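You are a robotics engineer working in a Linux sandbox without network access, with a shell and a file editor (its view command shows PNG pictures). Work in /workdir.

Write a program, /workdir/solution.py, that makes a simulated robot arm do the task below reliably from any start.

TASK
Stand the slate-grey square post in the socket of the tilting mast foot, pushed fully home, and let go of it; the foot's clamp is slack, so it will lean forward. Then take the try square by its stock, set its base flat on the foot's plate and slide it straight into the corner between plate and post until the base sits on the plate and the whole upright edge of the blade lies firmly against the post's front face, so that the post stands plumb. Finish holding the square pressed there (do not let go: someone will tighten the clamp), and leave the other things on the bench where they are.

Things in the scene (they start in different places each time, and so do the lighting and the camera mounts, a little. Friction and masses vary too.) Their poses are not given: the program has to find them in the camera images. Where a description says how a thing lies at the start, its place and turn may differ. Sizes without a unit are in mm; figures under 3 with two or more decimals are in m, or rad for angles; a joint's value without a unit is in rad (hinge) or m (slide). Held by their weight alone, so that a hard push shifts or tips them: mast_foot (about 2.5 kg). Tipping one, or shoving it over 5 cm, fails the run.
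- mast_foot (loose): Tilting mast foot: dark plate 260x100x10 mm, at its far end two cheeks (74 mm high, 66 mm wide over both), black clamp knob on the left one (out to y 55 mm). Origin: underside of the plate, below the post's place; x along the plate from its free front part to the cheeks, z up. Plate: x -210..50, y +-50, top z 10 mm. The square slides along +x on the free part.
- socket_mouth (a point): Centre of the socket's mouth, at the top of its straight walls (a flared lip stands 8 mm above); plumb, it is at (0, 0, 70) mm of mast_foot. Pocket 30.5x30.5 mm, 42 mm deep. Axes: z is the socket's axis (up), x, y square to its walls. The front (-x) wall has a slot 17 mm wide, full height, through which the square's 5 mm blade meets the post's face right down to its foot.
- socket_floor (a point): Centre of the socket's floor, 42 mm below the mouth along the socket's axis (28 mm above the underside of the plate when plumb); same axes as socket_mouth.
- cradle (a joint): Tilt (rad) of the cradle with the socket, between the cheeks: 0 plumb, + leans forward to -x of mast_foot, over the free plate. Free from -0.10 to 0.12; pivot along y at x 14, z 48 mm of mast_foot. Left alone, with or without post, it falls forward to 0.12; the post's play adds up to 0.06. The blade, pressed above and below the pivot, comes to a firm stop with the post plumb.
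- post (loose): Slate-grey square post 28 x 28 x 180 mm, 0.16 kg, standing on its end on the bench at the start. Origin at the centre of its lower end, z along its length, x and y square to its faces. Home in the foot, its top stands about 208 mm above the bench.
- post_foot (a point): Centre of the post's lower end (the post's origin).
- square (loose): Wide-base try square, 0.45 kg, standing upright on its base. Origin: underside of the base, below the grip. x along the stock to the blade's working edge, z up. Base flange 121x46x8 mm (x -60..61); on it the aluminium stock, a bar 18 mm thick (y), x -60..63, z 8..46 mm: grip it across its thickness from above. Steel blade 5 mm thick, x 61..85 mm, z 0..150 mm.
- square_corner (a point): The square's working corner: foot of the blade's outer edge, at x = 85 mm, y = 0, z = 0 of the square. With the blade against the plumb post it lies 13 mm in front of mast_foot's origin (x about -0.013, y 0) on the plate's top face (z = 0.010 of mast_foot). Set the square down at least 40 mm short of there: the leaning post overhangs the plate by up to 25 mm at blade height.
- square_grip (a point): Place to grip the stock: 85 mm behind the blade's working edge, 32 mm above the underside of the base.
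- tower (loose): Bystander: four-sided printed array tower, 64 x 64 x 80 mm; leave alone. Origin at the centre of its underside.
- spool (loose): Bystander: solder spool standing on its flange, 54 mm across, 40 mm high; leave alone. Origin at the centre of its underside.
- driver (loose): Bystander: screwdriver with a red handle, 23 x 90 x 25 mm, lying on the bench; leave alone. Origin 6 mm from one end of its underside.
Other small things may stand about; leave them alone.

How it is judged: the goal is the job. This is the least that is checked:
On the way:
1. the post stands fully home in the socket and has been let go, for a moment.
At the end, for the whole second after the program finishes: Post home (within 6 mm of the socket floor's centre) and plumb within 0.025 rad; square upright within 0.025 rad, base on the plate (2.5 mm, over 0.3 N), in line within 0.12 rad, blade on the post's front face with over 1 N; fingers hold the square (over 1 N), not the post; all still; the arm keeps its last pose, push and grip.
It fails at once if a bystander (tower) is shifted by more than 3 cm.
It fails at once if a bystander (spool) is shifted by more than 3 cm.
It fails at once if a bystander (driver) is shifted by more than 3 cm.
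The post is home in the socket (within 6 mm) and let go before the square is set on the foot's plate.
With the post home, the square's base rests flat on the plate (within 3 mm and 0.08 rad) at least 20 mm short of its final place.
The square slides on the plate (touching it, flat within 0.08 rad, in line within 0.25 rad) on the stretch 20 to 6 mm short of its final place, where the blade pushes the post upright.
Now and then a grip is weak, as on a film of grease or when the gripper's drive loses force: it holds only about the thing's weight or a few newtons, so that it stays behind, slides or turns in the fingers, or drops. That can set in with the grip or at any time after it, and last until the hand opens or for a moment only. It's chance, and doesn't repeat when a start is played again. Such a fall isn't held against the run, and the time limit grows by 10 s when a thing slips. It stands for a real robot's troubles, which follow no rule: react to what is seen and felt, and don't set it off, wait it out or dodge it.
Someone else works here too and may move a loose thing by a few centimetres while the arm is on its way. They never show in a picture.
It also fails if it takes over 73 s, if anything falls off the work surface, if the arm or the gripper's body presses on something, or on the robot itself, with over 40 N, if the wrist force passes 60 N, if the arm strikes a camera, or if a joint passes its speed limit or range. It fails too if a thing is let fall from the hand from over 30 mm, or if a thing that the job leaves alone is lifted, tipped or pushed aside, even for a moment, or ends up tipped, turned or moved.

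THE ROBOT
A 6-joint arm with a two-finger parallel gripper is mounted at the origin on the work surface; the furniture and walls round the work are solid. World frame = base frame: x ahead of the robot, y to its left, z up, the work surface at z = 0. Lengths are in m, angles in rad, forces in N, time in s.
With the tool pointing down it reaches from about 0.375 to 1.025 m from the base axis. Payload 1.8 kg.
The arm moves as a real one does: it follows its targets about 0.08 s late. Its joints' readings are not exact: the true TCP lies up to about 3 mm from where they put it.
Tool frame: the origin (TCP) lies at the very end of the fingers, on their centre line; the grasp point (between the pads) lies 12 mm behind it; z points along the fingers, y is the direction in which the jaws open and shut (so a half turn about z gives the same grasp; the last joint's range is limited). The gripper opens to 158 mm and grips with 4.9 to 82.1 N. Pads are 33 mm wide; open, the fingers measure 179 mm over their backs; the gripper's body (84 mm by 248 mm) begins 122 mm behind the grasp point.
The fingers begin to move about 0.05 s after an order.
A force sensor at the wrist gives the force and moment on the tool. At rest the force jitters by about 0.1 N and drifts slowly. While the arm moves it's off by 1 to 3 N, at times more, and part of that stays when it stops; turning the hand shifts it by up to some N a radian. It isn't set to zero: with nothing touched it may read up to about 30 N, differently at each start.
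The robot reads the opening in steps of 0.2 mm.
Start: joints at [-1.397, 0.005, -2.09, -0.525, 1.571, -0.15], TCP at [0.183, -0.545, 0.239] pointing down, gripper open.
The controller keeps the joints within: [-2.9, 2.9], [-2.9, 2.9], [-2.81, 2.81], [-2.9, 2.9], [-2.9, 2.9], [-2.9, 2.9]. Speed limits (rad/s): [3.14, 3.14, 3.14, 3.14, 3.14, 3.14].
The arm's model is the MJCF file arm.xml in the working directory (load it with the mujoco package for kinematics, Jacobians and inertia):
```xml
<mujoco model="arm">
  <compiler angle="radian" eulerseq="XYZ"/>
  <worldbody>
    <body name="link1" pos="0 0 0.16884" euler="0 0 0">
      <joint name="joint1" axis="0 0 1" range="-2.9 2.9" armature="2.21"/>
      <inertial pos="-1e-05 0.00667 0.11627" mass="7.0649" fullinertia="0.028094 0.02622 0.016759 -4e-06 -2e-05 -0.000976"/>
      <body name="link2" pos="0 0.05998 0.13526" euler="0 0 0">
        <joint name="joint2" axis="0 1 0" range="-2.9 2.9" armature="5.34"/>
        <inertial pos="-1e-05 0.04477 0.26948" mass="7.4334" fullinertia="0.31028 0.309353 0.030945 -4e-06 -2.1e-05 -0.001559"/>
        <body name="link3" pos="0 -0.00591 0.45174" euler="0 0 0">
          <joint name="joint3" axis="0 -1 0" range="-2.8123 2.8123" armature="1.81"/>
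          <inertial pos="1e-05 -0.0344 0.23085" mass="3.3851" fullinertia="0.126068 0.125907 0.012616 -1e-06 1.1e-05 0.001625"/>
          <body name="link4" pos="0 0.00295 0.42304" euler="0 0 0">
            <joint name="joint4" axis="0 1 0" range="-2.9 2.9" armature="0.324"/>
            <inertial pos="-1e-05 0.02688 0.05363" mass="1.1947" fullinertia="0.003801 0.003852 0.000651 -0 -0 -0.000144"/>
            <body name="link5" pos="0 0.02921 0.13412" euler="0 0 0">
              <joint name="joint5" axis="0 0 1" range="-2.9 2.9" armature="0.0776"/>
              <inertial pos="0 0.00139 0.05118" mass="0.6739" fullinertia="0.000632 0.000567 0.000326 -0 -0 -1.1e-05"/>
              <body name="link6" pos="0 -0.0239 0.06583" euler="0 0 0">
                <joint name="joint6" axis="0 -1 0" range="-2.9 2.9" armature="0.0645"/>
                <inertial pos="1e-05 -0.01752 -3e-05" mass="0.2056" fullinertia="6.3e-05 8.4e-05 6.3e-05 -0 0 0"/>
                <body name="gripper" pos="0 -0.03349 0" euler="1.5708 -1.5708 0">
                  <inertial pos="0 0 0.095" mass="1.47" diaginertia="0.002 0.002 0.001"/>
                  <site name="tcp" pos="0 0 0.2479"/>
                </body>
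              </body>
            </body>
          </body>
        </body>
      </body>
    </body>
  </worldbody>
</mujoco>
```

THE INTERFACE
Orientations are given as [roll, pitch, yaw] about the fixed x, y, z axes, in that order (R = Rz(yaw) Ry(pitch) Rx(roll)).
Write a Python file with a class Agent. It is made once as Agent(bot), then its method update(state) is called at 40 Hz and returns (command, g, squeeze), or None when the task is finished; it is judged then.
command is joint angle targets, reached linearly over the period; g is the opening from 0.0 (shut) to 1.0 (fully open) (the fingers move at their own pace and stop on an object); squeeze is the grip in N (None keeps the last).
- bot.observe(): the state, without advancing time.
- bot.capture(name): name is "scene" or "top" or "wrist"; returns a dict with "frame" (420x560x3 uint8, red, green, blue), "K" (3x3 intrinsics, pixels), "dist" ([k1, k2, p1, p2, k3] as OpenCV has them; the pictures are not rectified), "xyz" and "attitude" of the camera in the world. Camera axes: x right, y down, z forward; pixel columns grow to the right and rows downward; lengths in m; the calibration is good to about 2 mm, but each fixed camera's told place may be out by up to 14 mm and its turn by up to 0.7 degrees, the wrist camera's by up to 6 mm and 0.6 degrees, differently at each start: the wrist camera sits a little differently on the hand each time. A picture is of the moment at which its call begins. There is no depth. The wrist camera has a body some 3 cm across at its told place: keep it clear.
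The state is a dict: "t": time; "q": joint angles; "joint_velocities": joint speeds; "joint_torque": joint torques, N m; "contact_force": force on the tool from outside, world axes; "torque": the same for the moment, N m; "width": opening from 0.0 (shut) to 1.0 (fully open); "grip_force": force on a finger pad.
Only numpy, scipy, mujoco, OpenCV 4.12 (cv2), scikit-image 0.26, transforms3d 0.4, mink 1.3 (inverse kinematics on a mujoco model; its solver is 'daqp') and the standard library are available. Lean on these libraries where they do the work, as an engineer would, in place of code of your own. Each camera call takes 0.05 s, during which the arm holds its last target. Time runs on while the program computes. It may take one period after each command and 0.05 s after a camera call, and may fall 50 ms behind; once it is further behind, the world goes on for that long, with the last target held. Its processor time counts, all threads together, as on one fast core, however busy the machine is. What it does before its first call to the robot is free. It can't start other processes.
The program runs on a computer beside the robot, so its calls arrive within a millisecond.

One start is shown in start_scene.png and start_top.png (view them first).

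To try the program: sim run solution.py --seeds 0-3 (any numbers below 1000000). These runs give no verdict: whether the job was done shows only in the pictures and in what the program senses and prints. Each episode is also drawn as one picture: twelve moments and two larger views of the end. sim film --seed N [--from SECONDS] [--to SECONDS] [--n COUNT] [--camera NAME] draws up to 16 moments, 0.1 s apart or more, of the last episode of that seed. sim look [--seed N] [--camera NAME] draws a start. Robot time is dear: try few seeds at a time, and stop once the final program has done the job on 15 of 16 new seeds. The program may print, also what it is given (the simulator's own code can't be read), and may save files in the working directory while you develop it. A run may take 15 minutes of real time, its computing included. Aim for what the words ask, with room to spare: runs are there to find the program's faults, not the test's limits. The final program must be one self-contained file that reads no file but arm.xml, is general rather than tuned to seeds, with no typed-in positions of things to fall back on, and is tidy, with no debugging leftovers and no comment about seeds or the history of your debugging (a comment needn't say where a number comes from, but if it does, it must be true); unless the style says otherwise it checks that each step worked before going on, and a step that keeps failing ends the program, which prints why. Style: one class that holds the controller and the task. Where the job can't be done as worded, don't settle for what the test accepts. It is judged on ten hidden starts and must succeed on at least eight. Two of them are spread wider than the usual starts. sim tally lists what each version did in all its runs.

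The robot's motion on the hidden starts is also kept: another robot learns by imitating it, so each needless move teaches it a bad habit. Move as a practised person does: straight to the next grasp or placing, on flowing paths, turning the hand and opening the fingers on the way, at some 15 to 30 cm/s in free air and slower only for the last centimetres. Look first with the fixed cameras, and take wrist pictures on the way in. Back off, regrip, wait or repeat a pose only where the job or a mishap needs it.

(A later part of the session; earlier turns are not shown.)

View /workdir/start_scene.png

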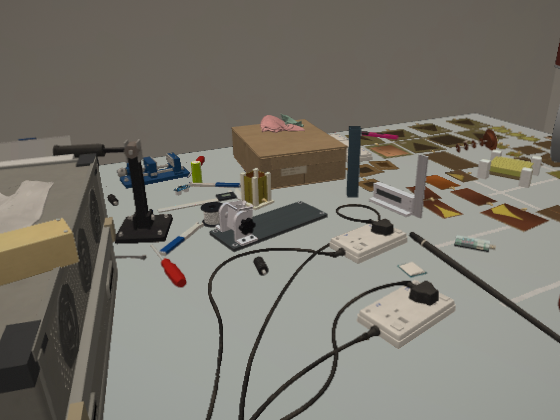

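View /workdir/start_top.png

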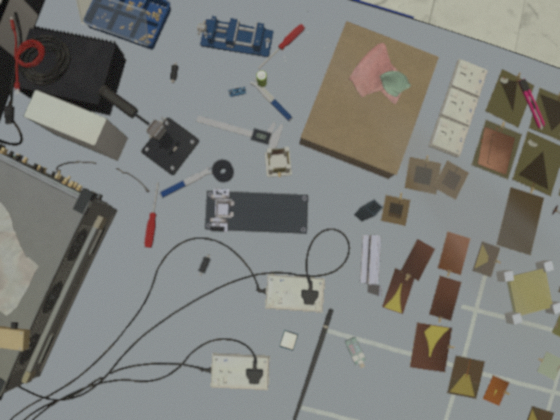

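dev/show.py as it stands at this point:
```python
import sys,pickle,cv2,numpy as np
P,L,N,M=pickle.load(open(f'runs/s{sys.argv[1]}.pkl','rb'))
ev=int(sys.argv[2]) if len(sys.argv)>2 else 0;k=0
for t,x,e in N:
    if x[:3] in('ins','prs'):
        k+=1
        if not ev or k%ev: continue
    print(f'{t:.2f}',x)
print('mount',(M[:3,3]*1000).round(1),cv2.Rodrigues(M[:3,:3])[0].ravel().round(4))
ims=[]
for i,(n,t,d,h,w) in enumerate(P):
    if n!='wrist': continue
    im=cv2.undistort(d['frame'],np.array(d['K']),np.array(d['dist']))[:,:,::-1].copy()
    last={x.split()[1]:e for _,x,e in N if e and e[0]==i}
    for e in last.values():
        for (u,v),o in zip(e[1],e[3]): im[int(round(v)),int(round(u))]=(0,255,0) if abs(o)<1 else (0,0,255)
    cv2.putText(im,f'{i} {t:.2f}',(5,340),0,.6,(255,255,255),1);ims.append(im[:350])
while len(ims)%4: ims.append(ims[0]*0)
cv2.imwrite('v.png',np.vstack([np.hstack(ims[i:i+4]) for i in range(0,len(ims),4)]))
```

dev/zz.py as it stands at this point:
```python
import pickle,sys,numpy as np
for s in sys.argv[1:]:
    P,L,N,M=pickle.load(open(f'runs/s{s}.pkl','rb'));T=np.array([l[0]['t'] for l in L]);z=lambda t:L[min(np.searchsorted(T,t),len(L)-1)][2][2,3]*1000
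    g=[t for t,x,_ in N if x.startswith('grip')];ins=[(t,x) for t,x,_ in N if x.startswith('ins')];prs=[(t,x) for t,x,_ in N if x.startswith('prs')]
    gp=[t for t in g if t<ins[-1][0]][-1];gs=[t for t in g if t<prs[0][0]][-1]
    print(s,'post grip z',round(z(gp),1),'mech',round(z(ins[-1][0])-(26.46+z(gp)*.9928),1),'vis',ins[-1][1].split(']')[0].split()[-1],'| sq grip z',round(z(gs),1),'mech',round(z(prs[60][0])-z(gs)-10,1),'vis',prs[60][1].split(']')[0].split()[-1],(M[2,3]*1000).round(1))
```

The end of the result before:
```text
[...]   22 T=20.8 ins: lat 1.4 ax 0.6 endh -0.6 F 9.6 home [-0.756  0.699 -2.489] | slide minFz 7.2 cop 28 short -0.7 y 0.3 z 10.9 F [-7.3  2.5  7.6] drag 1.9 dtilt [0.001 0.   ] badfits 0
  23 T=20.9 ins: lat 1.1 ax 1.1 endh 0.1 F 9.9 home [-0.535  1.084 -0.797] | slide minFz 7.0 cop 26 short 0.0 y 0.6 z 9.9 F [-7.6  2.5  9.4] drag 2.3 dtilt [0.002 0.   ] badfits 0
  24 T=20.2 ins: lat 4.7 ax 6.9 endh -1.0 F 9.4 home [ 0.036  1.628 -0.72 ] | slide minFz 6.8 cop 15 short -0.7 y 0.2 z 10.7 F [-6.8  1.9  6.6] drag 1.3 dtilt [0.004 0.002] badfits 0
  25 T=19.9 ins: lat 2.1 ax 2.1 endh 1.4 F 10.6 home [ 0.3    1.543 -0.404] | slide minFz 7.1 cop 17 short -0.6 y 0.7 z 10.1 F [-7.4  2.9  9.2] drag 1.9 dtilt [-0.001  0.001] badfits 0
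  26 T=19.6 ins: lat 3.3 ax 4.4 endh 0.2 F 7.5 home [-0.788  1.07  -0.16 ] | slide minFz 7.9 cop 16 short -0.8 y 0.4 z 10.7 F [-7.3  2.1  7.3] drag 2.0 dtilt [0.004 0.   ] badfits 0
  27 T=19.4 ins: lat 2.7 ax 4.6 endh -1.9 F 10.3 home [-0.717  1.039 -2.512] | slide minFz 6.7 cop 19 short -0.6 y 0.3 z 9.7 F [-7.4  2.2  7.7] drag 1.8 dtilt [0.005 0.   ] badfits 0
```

```bash
cd /workdir; python dev/show.py 24 3 | sed -n 4,45p | cut -c1-150;  python dev/show.py 15 3 | grep ins | cut -c1-150; python dev/show.py 27 3 | grep ins | cut -c1-150; cat > dev/plot.py <<'E'
import pickle,sys,cv2,numpy as np
im=np.full((300*len(sys.argv[1:]),1800,3),255,np.uint8)
for k,s in enumerate(sys.argv[1:]):
    P,L,N,M=pickle.load(open(f'runs/s{s}.pkl','rb'));t=np.array([l[0]['t'] for l in L]);p=np.array([l[2][:3,3] for l in L]);v=np.linalg.norm(np.gradient(p,t,axis=0),axis=1)
    for y,c in((v*700,(255,0,0)),(p[:,2]*1000,(0,150,0)),(np.array([l[0]['width'] for l in L])*158,(0,0,255)),(np.array([l[1][3] for l in L])*50+150,(0,0,0))):
        cv2.polylines(im,[np.c_[t*80,300*k+290-y].astype(np.int32)],False,c)
    for q in P: cv2.line(im,(int(q[1]*80),300*k+280),(int(q[1]*80),300*k+295),(255,0,255))
cv2.imwrite('v.png',im)
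E
python dev/plot.py 21 22 24 26
```

View /workdir/v.png

```text
3.30 search post 0.904 [ 0.635 -0.019  0.   ] 1.145
3.30 fit post True 132 [0.746 0.78  1.   ] [ 1.113  0.466 -0.93 ] [-0.     0.    -0.031]
3.80 fit post True 156 [0.967 0.933 1.   ] [-1.104  0.534  0.043] [ 0.  0. -0.]
4.28 fit post True 162 [1. 1. 1.] [0.65  0.357 0.058] [-0.     0.    -0.006]
5.03 grip 0.028 39.839
5.80 fit post True 91 [0.87 1.   1.  ] [-0.131  0.075 -0.022] [-0.004 -0.006 -0.   ]
7.22 fit post True 91 [0.87 1.   1.  ] [0.1   0.002 0.02 ] [-0.    -0.001  0.   ]
7.25 search foot 0.676 [0.618 0.334 0.   ] 1.440
7.25 fit foot True 90 [0.991 1.   ] [-1.049  0.161  0.009] [-0.    -0.     0.003]
7.62 fit post True 89 [0.87  0.933 1.   ] [-0.033 -0.003 -0.029] [-0.  0.  0.]
7.62 fit foot True 93 [1. 1.] [0.898 0.024 0.025] [-0. -0. -0.]
7.67 ins [-1.923  2.4   67.402] [ 0.407 -1.131 -0.189] [-0.225  0.07   0.046] [ 2.371  1.48  -0.694]
7.75 ins [-1.947  0.459 67.296] [ 0.075 -0.466  0.029] [-0.349  0.003  0.041] [ 0.756  2.142 -4.022]
7.83 ins [ 0.083  0.035 64.869] [-0.576  0.829 -0.127] [-0.081  0.158  0.047] [ 0.161  0.623 -5.545]
7.90 ins [-1.08  -2.154 61.549] [ 0.407 -1.116 -0.307] [-0.38   0.043  0.036] [-1.721  1.966 -5.819]
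7.97 ins [ 0.165 -3.474 58.78 ] [-0.042  0.791  0.434] [-0.178  0.011  0.017] [-2.994  1.127 -6.414]
8.05 ins [-0.234 -3.419 55.147] [-0.031 -0.248  0.423] [-0.198  0.077  0.033] [-2.928  1.38  -5.324]
8.12 ins [-1.982 -2.564 51.027] [-0.255 -1.068 -1.351] [-0.337  0.05   0.05 ] [-2.113  2.616 -3.28 ]
8.20 ins [-1.612 -1.619 48.258] [-0.025 -0.54  -1.451] [-0.261  0.095  0.045] [-1.32   2.102 -2.807]
8.28 ins [-1.054 -1.723 46.402] [-0.47  -0.586 -0.636] [-0.25   0.069  0.029] [-1.393  1.641 -3.26 ]
8.35 ins [-0.604 -1.4   44.181] [-0.157 -0.698 -0.662] [-0.26   0.07   0.043] [-1.124  1.233 -3.724]
8.43 ins [-0.159 -0.833 41.528] [-0.687 -1.128  0.328] [-0.296  0.291  0.063] [-0.65   0.853 -4.631]
8.50 ins [ 0.741 -0.382 38.537] [-0.747  0.723 -0.027] [-0.077  0.266  0.058] [-0.435 -0.126 -3.37 ]
8.57 ins [-0.341  0.718 34.901] [-1.201 -0.484 -1.655] [-0.25   0.177  0.058] [ 0.577  0.656 -3.46 ]
8.65 ins [ 0.478 -0.377 32.835] [-0.378 -0.04   0.799] [-0.246  0.326  0.071] [-0.342  0.366 -5.827]
8.72 ins [ 0.839 -0.199 28.534] [-0.299  0.349 -0.699] [-0.241  0.096  0.036] [-0.2   -0.011 -5.977]
8.80 ins [-0.115  0.114 23.434] [ 0.431 -0.972 -1.096] [-0.344  0.058  0.026] [ 0.106  0.721 -5.28 ]
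8.88 ins [ 0.11   0.174 18.89 ] [ 0.116 -0.619 -0.353] [-0.249  0.064  0.042] [ 0.127  0.526 -5.259]
8.95 ins [ 0.29   0.099 14.504] [-0.478  0.015 -1.028] [-0.249  0.066  0.046] [ 0.052  0.367 -5.21 ]
9.03 ins [ 0.143  0.107 10.045] [ 0.064 -0.593 -0.888] [-0.25   0.032  0.027] [ 0.038  0.314 -3.638]
9.10 ins [-0.175  0.744  6.137] [-0.226  0.074 -1.383] [-0.255  0.081  0.039] [ 0.543  0.209 -1.098]
9.18 ins [-0.272  0.906  4.236] [-0.388 -0.202 -1.46 ] [-0.265  0.107  0.033] [ 0.672  0.155 -0.094]
9.25 ins [0.229 0.123 4.157] [ 0.051 -0.406 -0.982] [-0.24   0.054  0.047] [ 0.012 -0.083 -0.96 ]
9.32 ins [ 0.704 -0.251  3.918] [-0.653 -0.106 -0.206] [-0.223  0.183  0.036] [-0.318 -0.358 -1.663]
9.40 ins [ 0.606 -0.205  2.979] [-0.34  -0.321 -0.62 ] [-0.207  0.073  0.046] [-0.271 -0.294 -1.616]
9.47 ins [ 0.348 -0.114  1.94 ] [-0.497 -0.477 -0.558] [-0.245  0.082  0.035] [-0.171 -0.092 -1.451]
9.55 ins [0.309 0.062 0.89 ] [-0.038 -0.357 -0.406] [-0.238  0.083  0.038] [-0.024 -0.098 -1.298]
9.62 ins [ 0.269  0.076 -0.065] [-0.022 -0.729 -0.877] [-0.258  0.082  0.052] [-0.012 -0.073 -1.24 ]
9.70 ins [ 0.26   0.058 -0.978] [-2.056 -1.582  2.633] [-0.362  0.428  0.083] [-0.029 -0.075 -1.131]
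9.78 ins [ 0.546 -0.501 -0.995] [-4.327 -2.588  6.284] [-0.61   1.335  0.144] [-0.49  -0.203 -1.626]
9.85 ins [ 0.729 -0.644 -1.025] [-6.476 -3.323  9.379] [-0.789  1.976  0.203] [-0.605 -0.358 -1.583]
10.93 fit post True 73 [0.727 0.864 0.837] [ 0.003  1.02  -0.72 ] [ 0.008 -0.013  0.002]
7.10 ins [ 1.949 -0.978 68.671] [0.351 0.328 0.29 ] [-0.209 -0.095 -0.027] [-0.634 -1.534 -2.381]
7.17 ins [ 2.392 -1.202 68.74 ] [-0.173 -0.246  0.514] [-0.165 -0.051 -0.009] [-0.843 -1.479 -5.838]
7.25 ins [ 1.551 -0.105 65.493] [-0.015  0.013 -0.187] [-0.188 -0.047 -0.022] [-0.125 -0.811 -6.199]
7.33 ins [ 1.027 -0.254 61.486] [ 0.127  0.181 -0.48 ] [-0.19  -0.084 -0.012] [-0.386 -0.364 -5.856]
7.40 ins [ 1.066 -1.445 58.268] [0.157 0.025 0.221] [-0.199 -0.115 -0.014] [-1.353 -0.246 -5.811]
7.47 ins [ 0.384 -0.925 54.06 ] [-0.388  0.322 -0.124] [-0.206 -0.098 -0.   ] [-0.892  0.155 -4.062]
7.55 ins [-0.406 -0.134 50.409] [-0.686  0.106 -0.132] [-0.234 -0.059  0.004] [-0.195  0.654 -2.582]
7.62 ins [-0.301 -0.3   48.276] [-0.308 -0.023 -0.127] [-0.182 -0.061 -0.005] [-0.31   0.651 -2.702]
7.70 ins [-0.33  -0.885 46.509] [-0.273  0.315  0.009] [-0.201 -0.109 -0.016] [-0.764  0.816 -3.158]
7.78 ins [-0.62  -0.927 44.252] [-0.308 -0.18  -0.037] [-0.212 -0.084 -0.007] [-0.775  1.144 -3.474]
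7.85 ins [-0.834 -0.938 41.745] [ 0.046 -0.664  0.523] [-0.189 -0.071 -0.006] [-0.757  1.473 -4.364]
7.92 ins [-1.053 -1.324 38.743] [-0.634 -1.214  2.262] [-0.307  0.347  0.052] [-1.059  1.839 -5.245]
8.00 ins [-0.266 -0.402 34.677] [-1.134  1.559  0.574] [-0.051  0.068 -0.015] [-0.486  0.806 -3.169]
8.07 ins [-1.447  0.703 30.849] [-1.454 -0.463 -1.009] [-0.294  0.057  0.001] [ 0.506  1.707 -3.234]
8.15 ins [ 0.066 -0.494 28.893] [-2.004  0.199  1.699] [-0.182  0.51   0.032] [-0.534  0.775 -5.617]
8.22 ins [ 0.289 -0.15  24.377] [-0.253  0.527 -0.036] [-0.156 -0.087 -0.009] [-0.237  0.413 -5.211]
8.30 ins [-0.524 -0.031 19.966] [-0.735 -0.603 -0.492] [-0.329 -0.076 -0.018] [-0.099  1.122 -5.214]
8.38 ins [ 0.33  -0.185 15.852] [-0.829  0.093 -0.079] [-0.174 -0.06  -0.007] [-0.266  0.432 -5.65 ]
8.45 ins [ 0.163 -0.048 11.226] [-0.317 -0.337  0.157] [-0.218 -0.09  -0.014] [-0.159  0.399 -4.342]
8.53 ins [-0.187  0.623  6.873] [-0.575 -0.413 -0.819] [-0.218 -0.074  0.005] [ 0.37   0.333 -1.68 ]
8.60 ins [-0.284  1.073  4.392] [-0.693  0.527 -1.005] [-0.232 -0.054 -0.011] [ 0.731  0.186 -0.1  ]
8.68 ins [0.044 0.365 4.062] [-0.405  0.268 -0.465] [-0.217 -0.095  0.002] [ 0.152  0.029 -0.701]
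8.75 ins [ 0.569 -0.163  3.939] [-0.889  0.176  0.383] [-0.172  0.115 -0.004] [-0.292 -0.278 -1.499]
8.82 ins [ 0.457 -0.077  3.015] [-0.527  0.359 -0.303] [-0.177 -0.066 -0.019] [-0.206 -0.204 -1.465]
8.90 ins [ 0.297 -0.095  2.122] [-0.519  0.179  0.057] [-0.2   -0.048 -0.004] [-0.211 -0.056 -1.452]
8.97 ins [ 0.315 -0.029  1.163] [-0.554  0.228 -0.07 ] [-0.209 -0.074 -0.016] [-0.158 -0.087 -1.395]
9.05 ins [0.225 0.012 0.184] [-0.31   0.039  0.017] [-0.205 -0.102 -0.013] [-0.124 -0.02  -1.306]
9.12 ins [ 0.204  0.088 -0.794] [-0.1    0.072 -0.209] [-0.196 -0.085  0.   ] [-0.063 -0.017 -1.223]
9.20 ins [ 0.19   0.125 -1.737] [-0.317  0.057 -0.056] [-0.208 -0.073 -0.014] [-0.033 -0.014 -1.179]
9.28 ins [ 0.174  0.141 -2.659] [-0.139 -0.046  0.06 ] [-0.229 -0.082 -0.023] [-0.02  -0.005 -1.147]
9.35 ins [ 0.177  0.16  -3.571] [-0.147 -0.032 -0.384] [-0.214 -0.072 -0.   ] [-0.004 -0.01  -1.135]
9.43 ins [ 0.263 -0.092 -4.232] [-1.575 -0.338  2.46 ] [-0.27   0.161  0.04 ] [-0.206 -0.041 -1.293]
9.50 ins [ 0.385 -0.388 -4.313] [-6.05  -2.475  8.927] [-0.739  1.698  0.165] [-0.433 -0.122 -1.394]
6.88 ins [ 0.246 -2.501 67.7  ] [ 0.186 -0.736 -0.44 ] [-0.296  0.058 -0.023] [-2.218  0.309 -1.229]
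6.95 ins [-0.105 -1.4   66.673] [-0.091  0.161 -0.034] [-0.292  0.107  0.006] [-1.119  0.728 -3.643]
7.03 ins [ 0.826 -2.135 66.358] [-0.183 -0.01   0.737] [-0.233  0.098  0.006] [-1.656  0.521 -6.938]
7.10 ins [ 0.634 -2.521 63.241] [ 0.192 -0.392  0.05 ] [-0.267  0.008 -0.021] [-1.928  0.823 -7.36 ]
7.17 ins [-0.042 -0.716 57.962] [-0.208  0.192 -0.33 ] [-0.245  0.089  0.004] [-0.423  0.829 -5.344]
7.25 ins [-0.47   0.075 53.447] [ 0.184 -0.118 -0.83 ] [-0.266  0.084 -0.002] [ 0.213  0.795 -3.244]
7.33 ins [-0.477  0.143 50.456] [ 0.004  0.277 -0.85 ] [-0.276  0.08   0.001] [ 0.238  0.693 -2.509]
7.40 ins [-0.059 -0.21  48.523] [ 0.356 -0.136  0.13 ] [-0.231  0.054 -0.002] [-0.098  0.426 -2.858]
7.47 ins [ 0.14  -0.464 46.537] [0.068 0.342 0.24 ] [-0.256  0.052 -0.004] [-0.324  0.324 -3.126]
7.55 ins [ 0.232 -0.218 44.155] [ 0.396  0.106 -0.268] [-0.249  0.059  0.001] [-0.138  0.248 -3.387]
7.62 ins [ 0.268 -0.194 41.675] [ 0.292  0.005 -0.657] [-0.251  0.077 -0.007] [-0.089  0.335 -4.462]
7.70 ins [ 0.807 -0.39  38.935] [-0.922 -0.4    1.073] [-0.255  0.594  0.053] [-0.34  -0.028 -4.853]
7.78 ins [ 0.355  0.526 34.476] [-0.461 -0.068 -1.146] [-0.242  0.102  0.009] [ 0.457  0.12  -4.562]
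7.85 ins [ 0.311  0.211 30.863] [ 0.085 -0.474  0.402] [-0.272  0.357  0.02 ] [ 0.214  0.357 -5.358]
7.92 ins [ 0.524  0.354 26.42 ] [0.225 0.152 0.03 ] [-0.198  0.254  0.015] [ 0.299  0.116 -5.207]
8.00 ins [ 0.277  0.381 21.88 ] [-0.288  0.32  -0.148] [-0.142  0.233  0.011] [ 0.336  0.351 -5.137]
8.07 ins [ 0.386  0.394 17.516] [-0.903  0.817 -0.168] [-0.196  0.306  0.015] [ 0.339  0.247 -5.197]
8.15 ins [ 0.331  0.408 13.019] [ 0.243  0.161 -0.302] [-0.16   0.295  0.011] [ 0.339  0.24  -4.654]
8.22 ins [0.341 0.517 8.745] [ 0.259  0.94  -0.557] [-0.116  0.13   0.002] [ 0.374 -0.007 -2.787]
8.30 ins [0.333 0.56  5.809] [ 0.656  0.595 -0.741] [-0.076  0.093 -0.008] [ 0.357 -0.207 -1.014]
8.38 ins [0.354 0.49  4.552] [-0.167  0.247 -0.416] [-0.165  0.241  0.016] [ 0.297 -0.264 -0.662]
8.45 ins [0.355 0.383 3.944] [-0.64   0.004 -0.074] [-0.205  0.446  0.033] [ 0.236 -0.226 -0.947]
8.53 ins [0.354 0.362 3.215] [-0.775 -0.145 -0.141] [-0.19   0.484  0.025] [ 0.238 -0.212 -1.117]
8.60 ins [0.331 0.339 2.367] [-1.198  0.182 -0.213] [-0.159  0.527  0.03 ] [ 0.23  -0.185 -1.168]
8.68 ins [0.322 0.324 1.462] [-0.875 -0.141 -0.174] [-0.142  0.534  0.038] [ 0.221 -0.178 -1.162]
8.75 ins [0.306 0.314 0.531] [-1.335  0.625 -0.025] [-0.124  0.552  0.051] [ 0.214 -0.168 -1.13 ]
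8.82 ins [ 0.297  0.31  -0.398] [-1.216  0.48  -0.441] [-0.105  0.591  0.03 ] [ 0.209 -0.165 -1.1  ]
8.90 ins [ 0.291  0.293 -1.309] [-1.319  0.519 -0.272] [-0.069  0.611  0.048] [ 0.195 -0.158 -1.088]
8.97 ins [ 0.328  0.006 -1.771] [-4.36  -0.664  3.288] [-0.361  1.52   0.099] [-0.032 -0.129 -1.242]
9.05 ins [ 0.374 -0.313 -1.849] [-7.305 -2.146  9.51 ] [-0.697  2.55   0.17 ] [-0.269 -0.143 -1.208]
```

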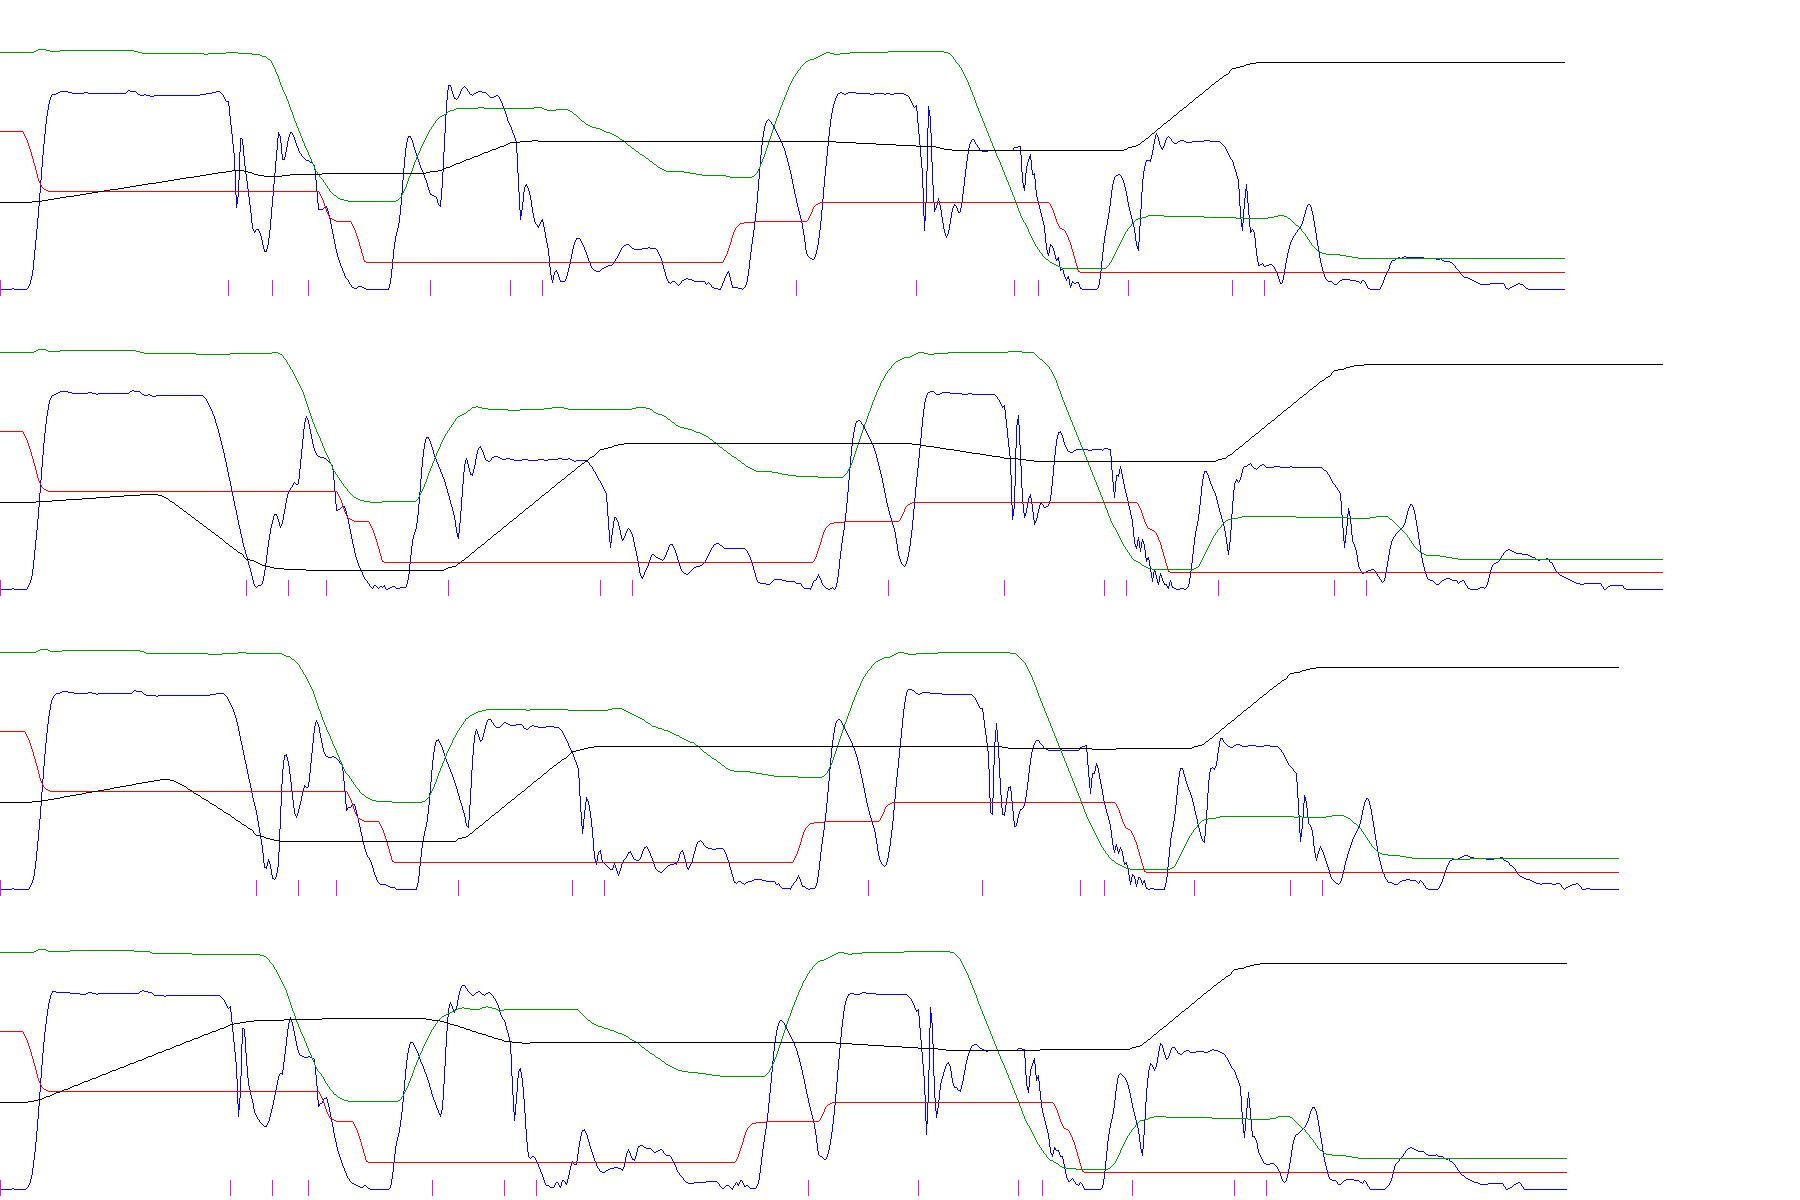

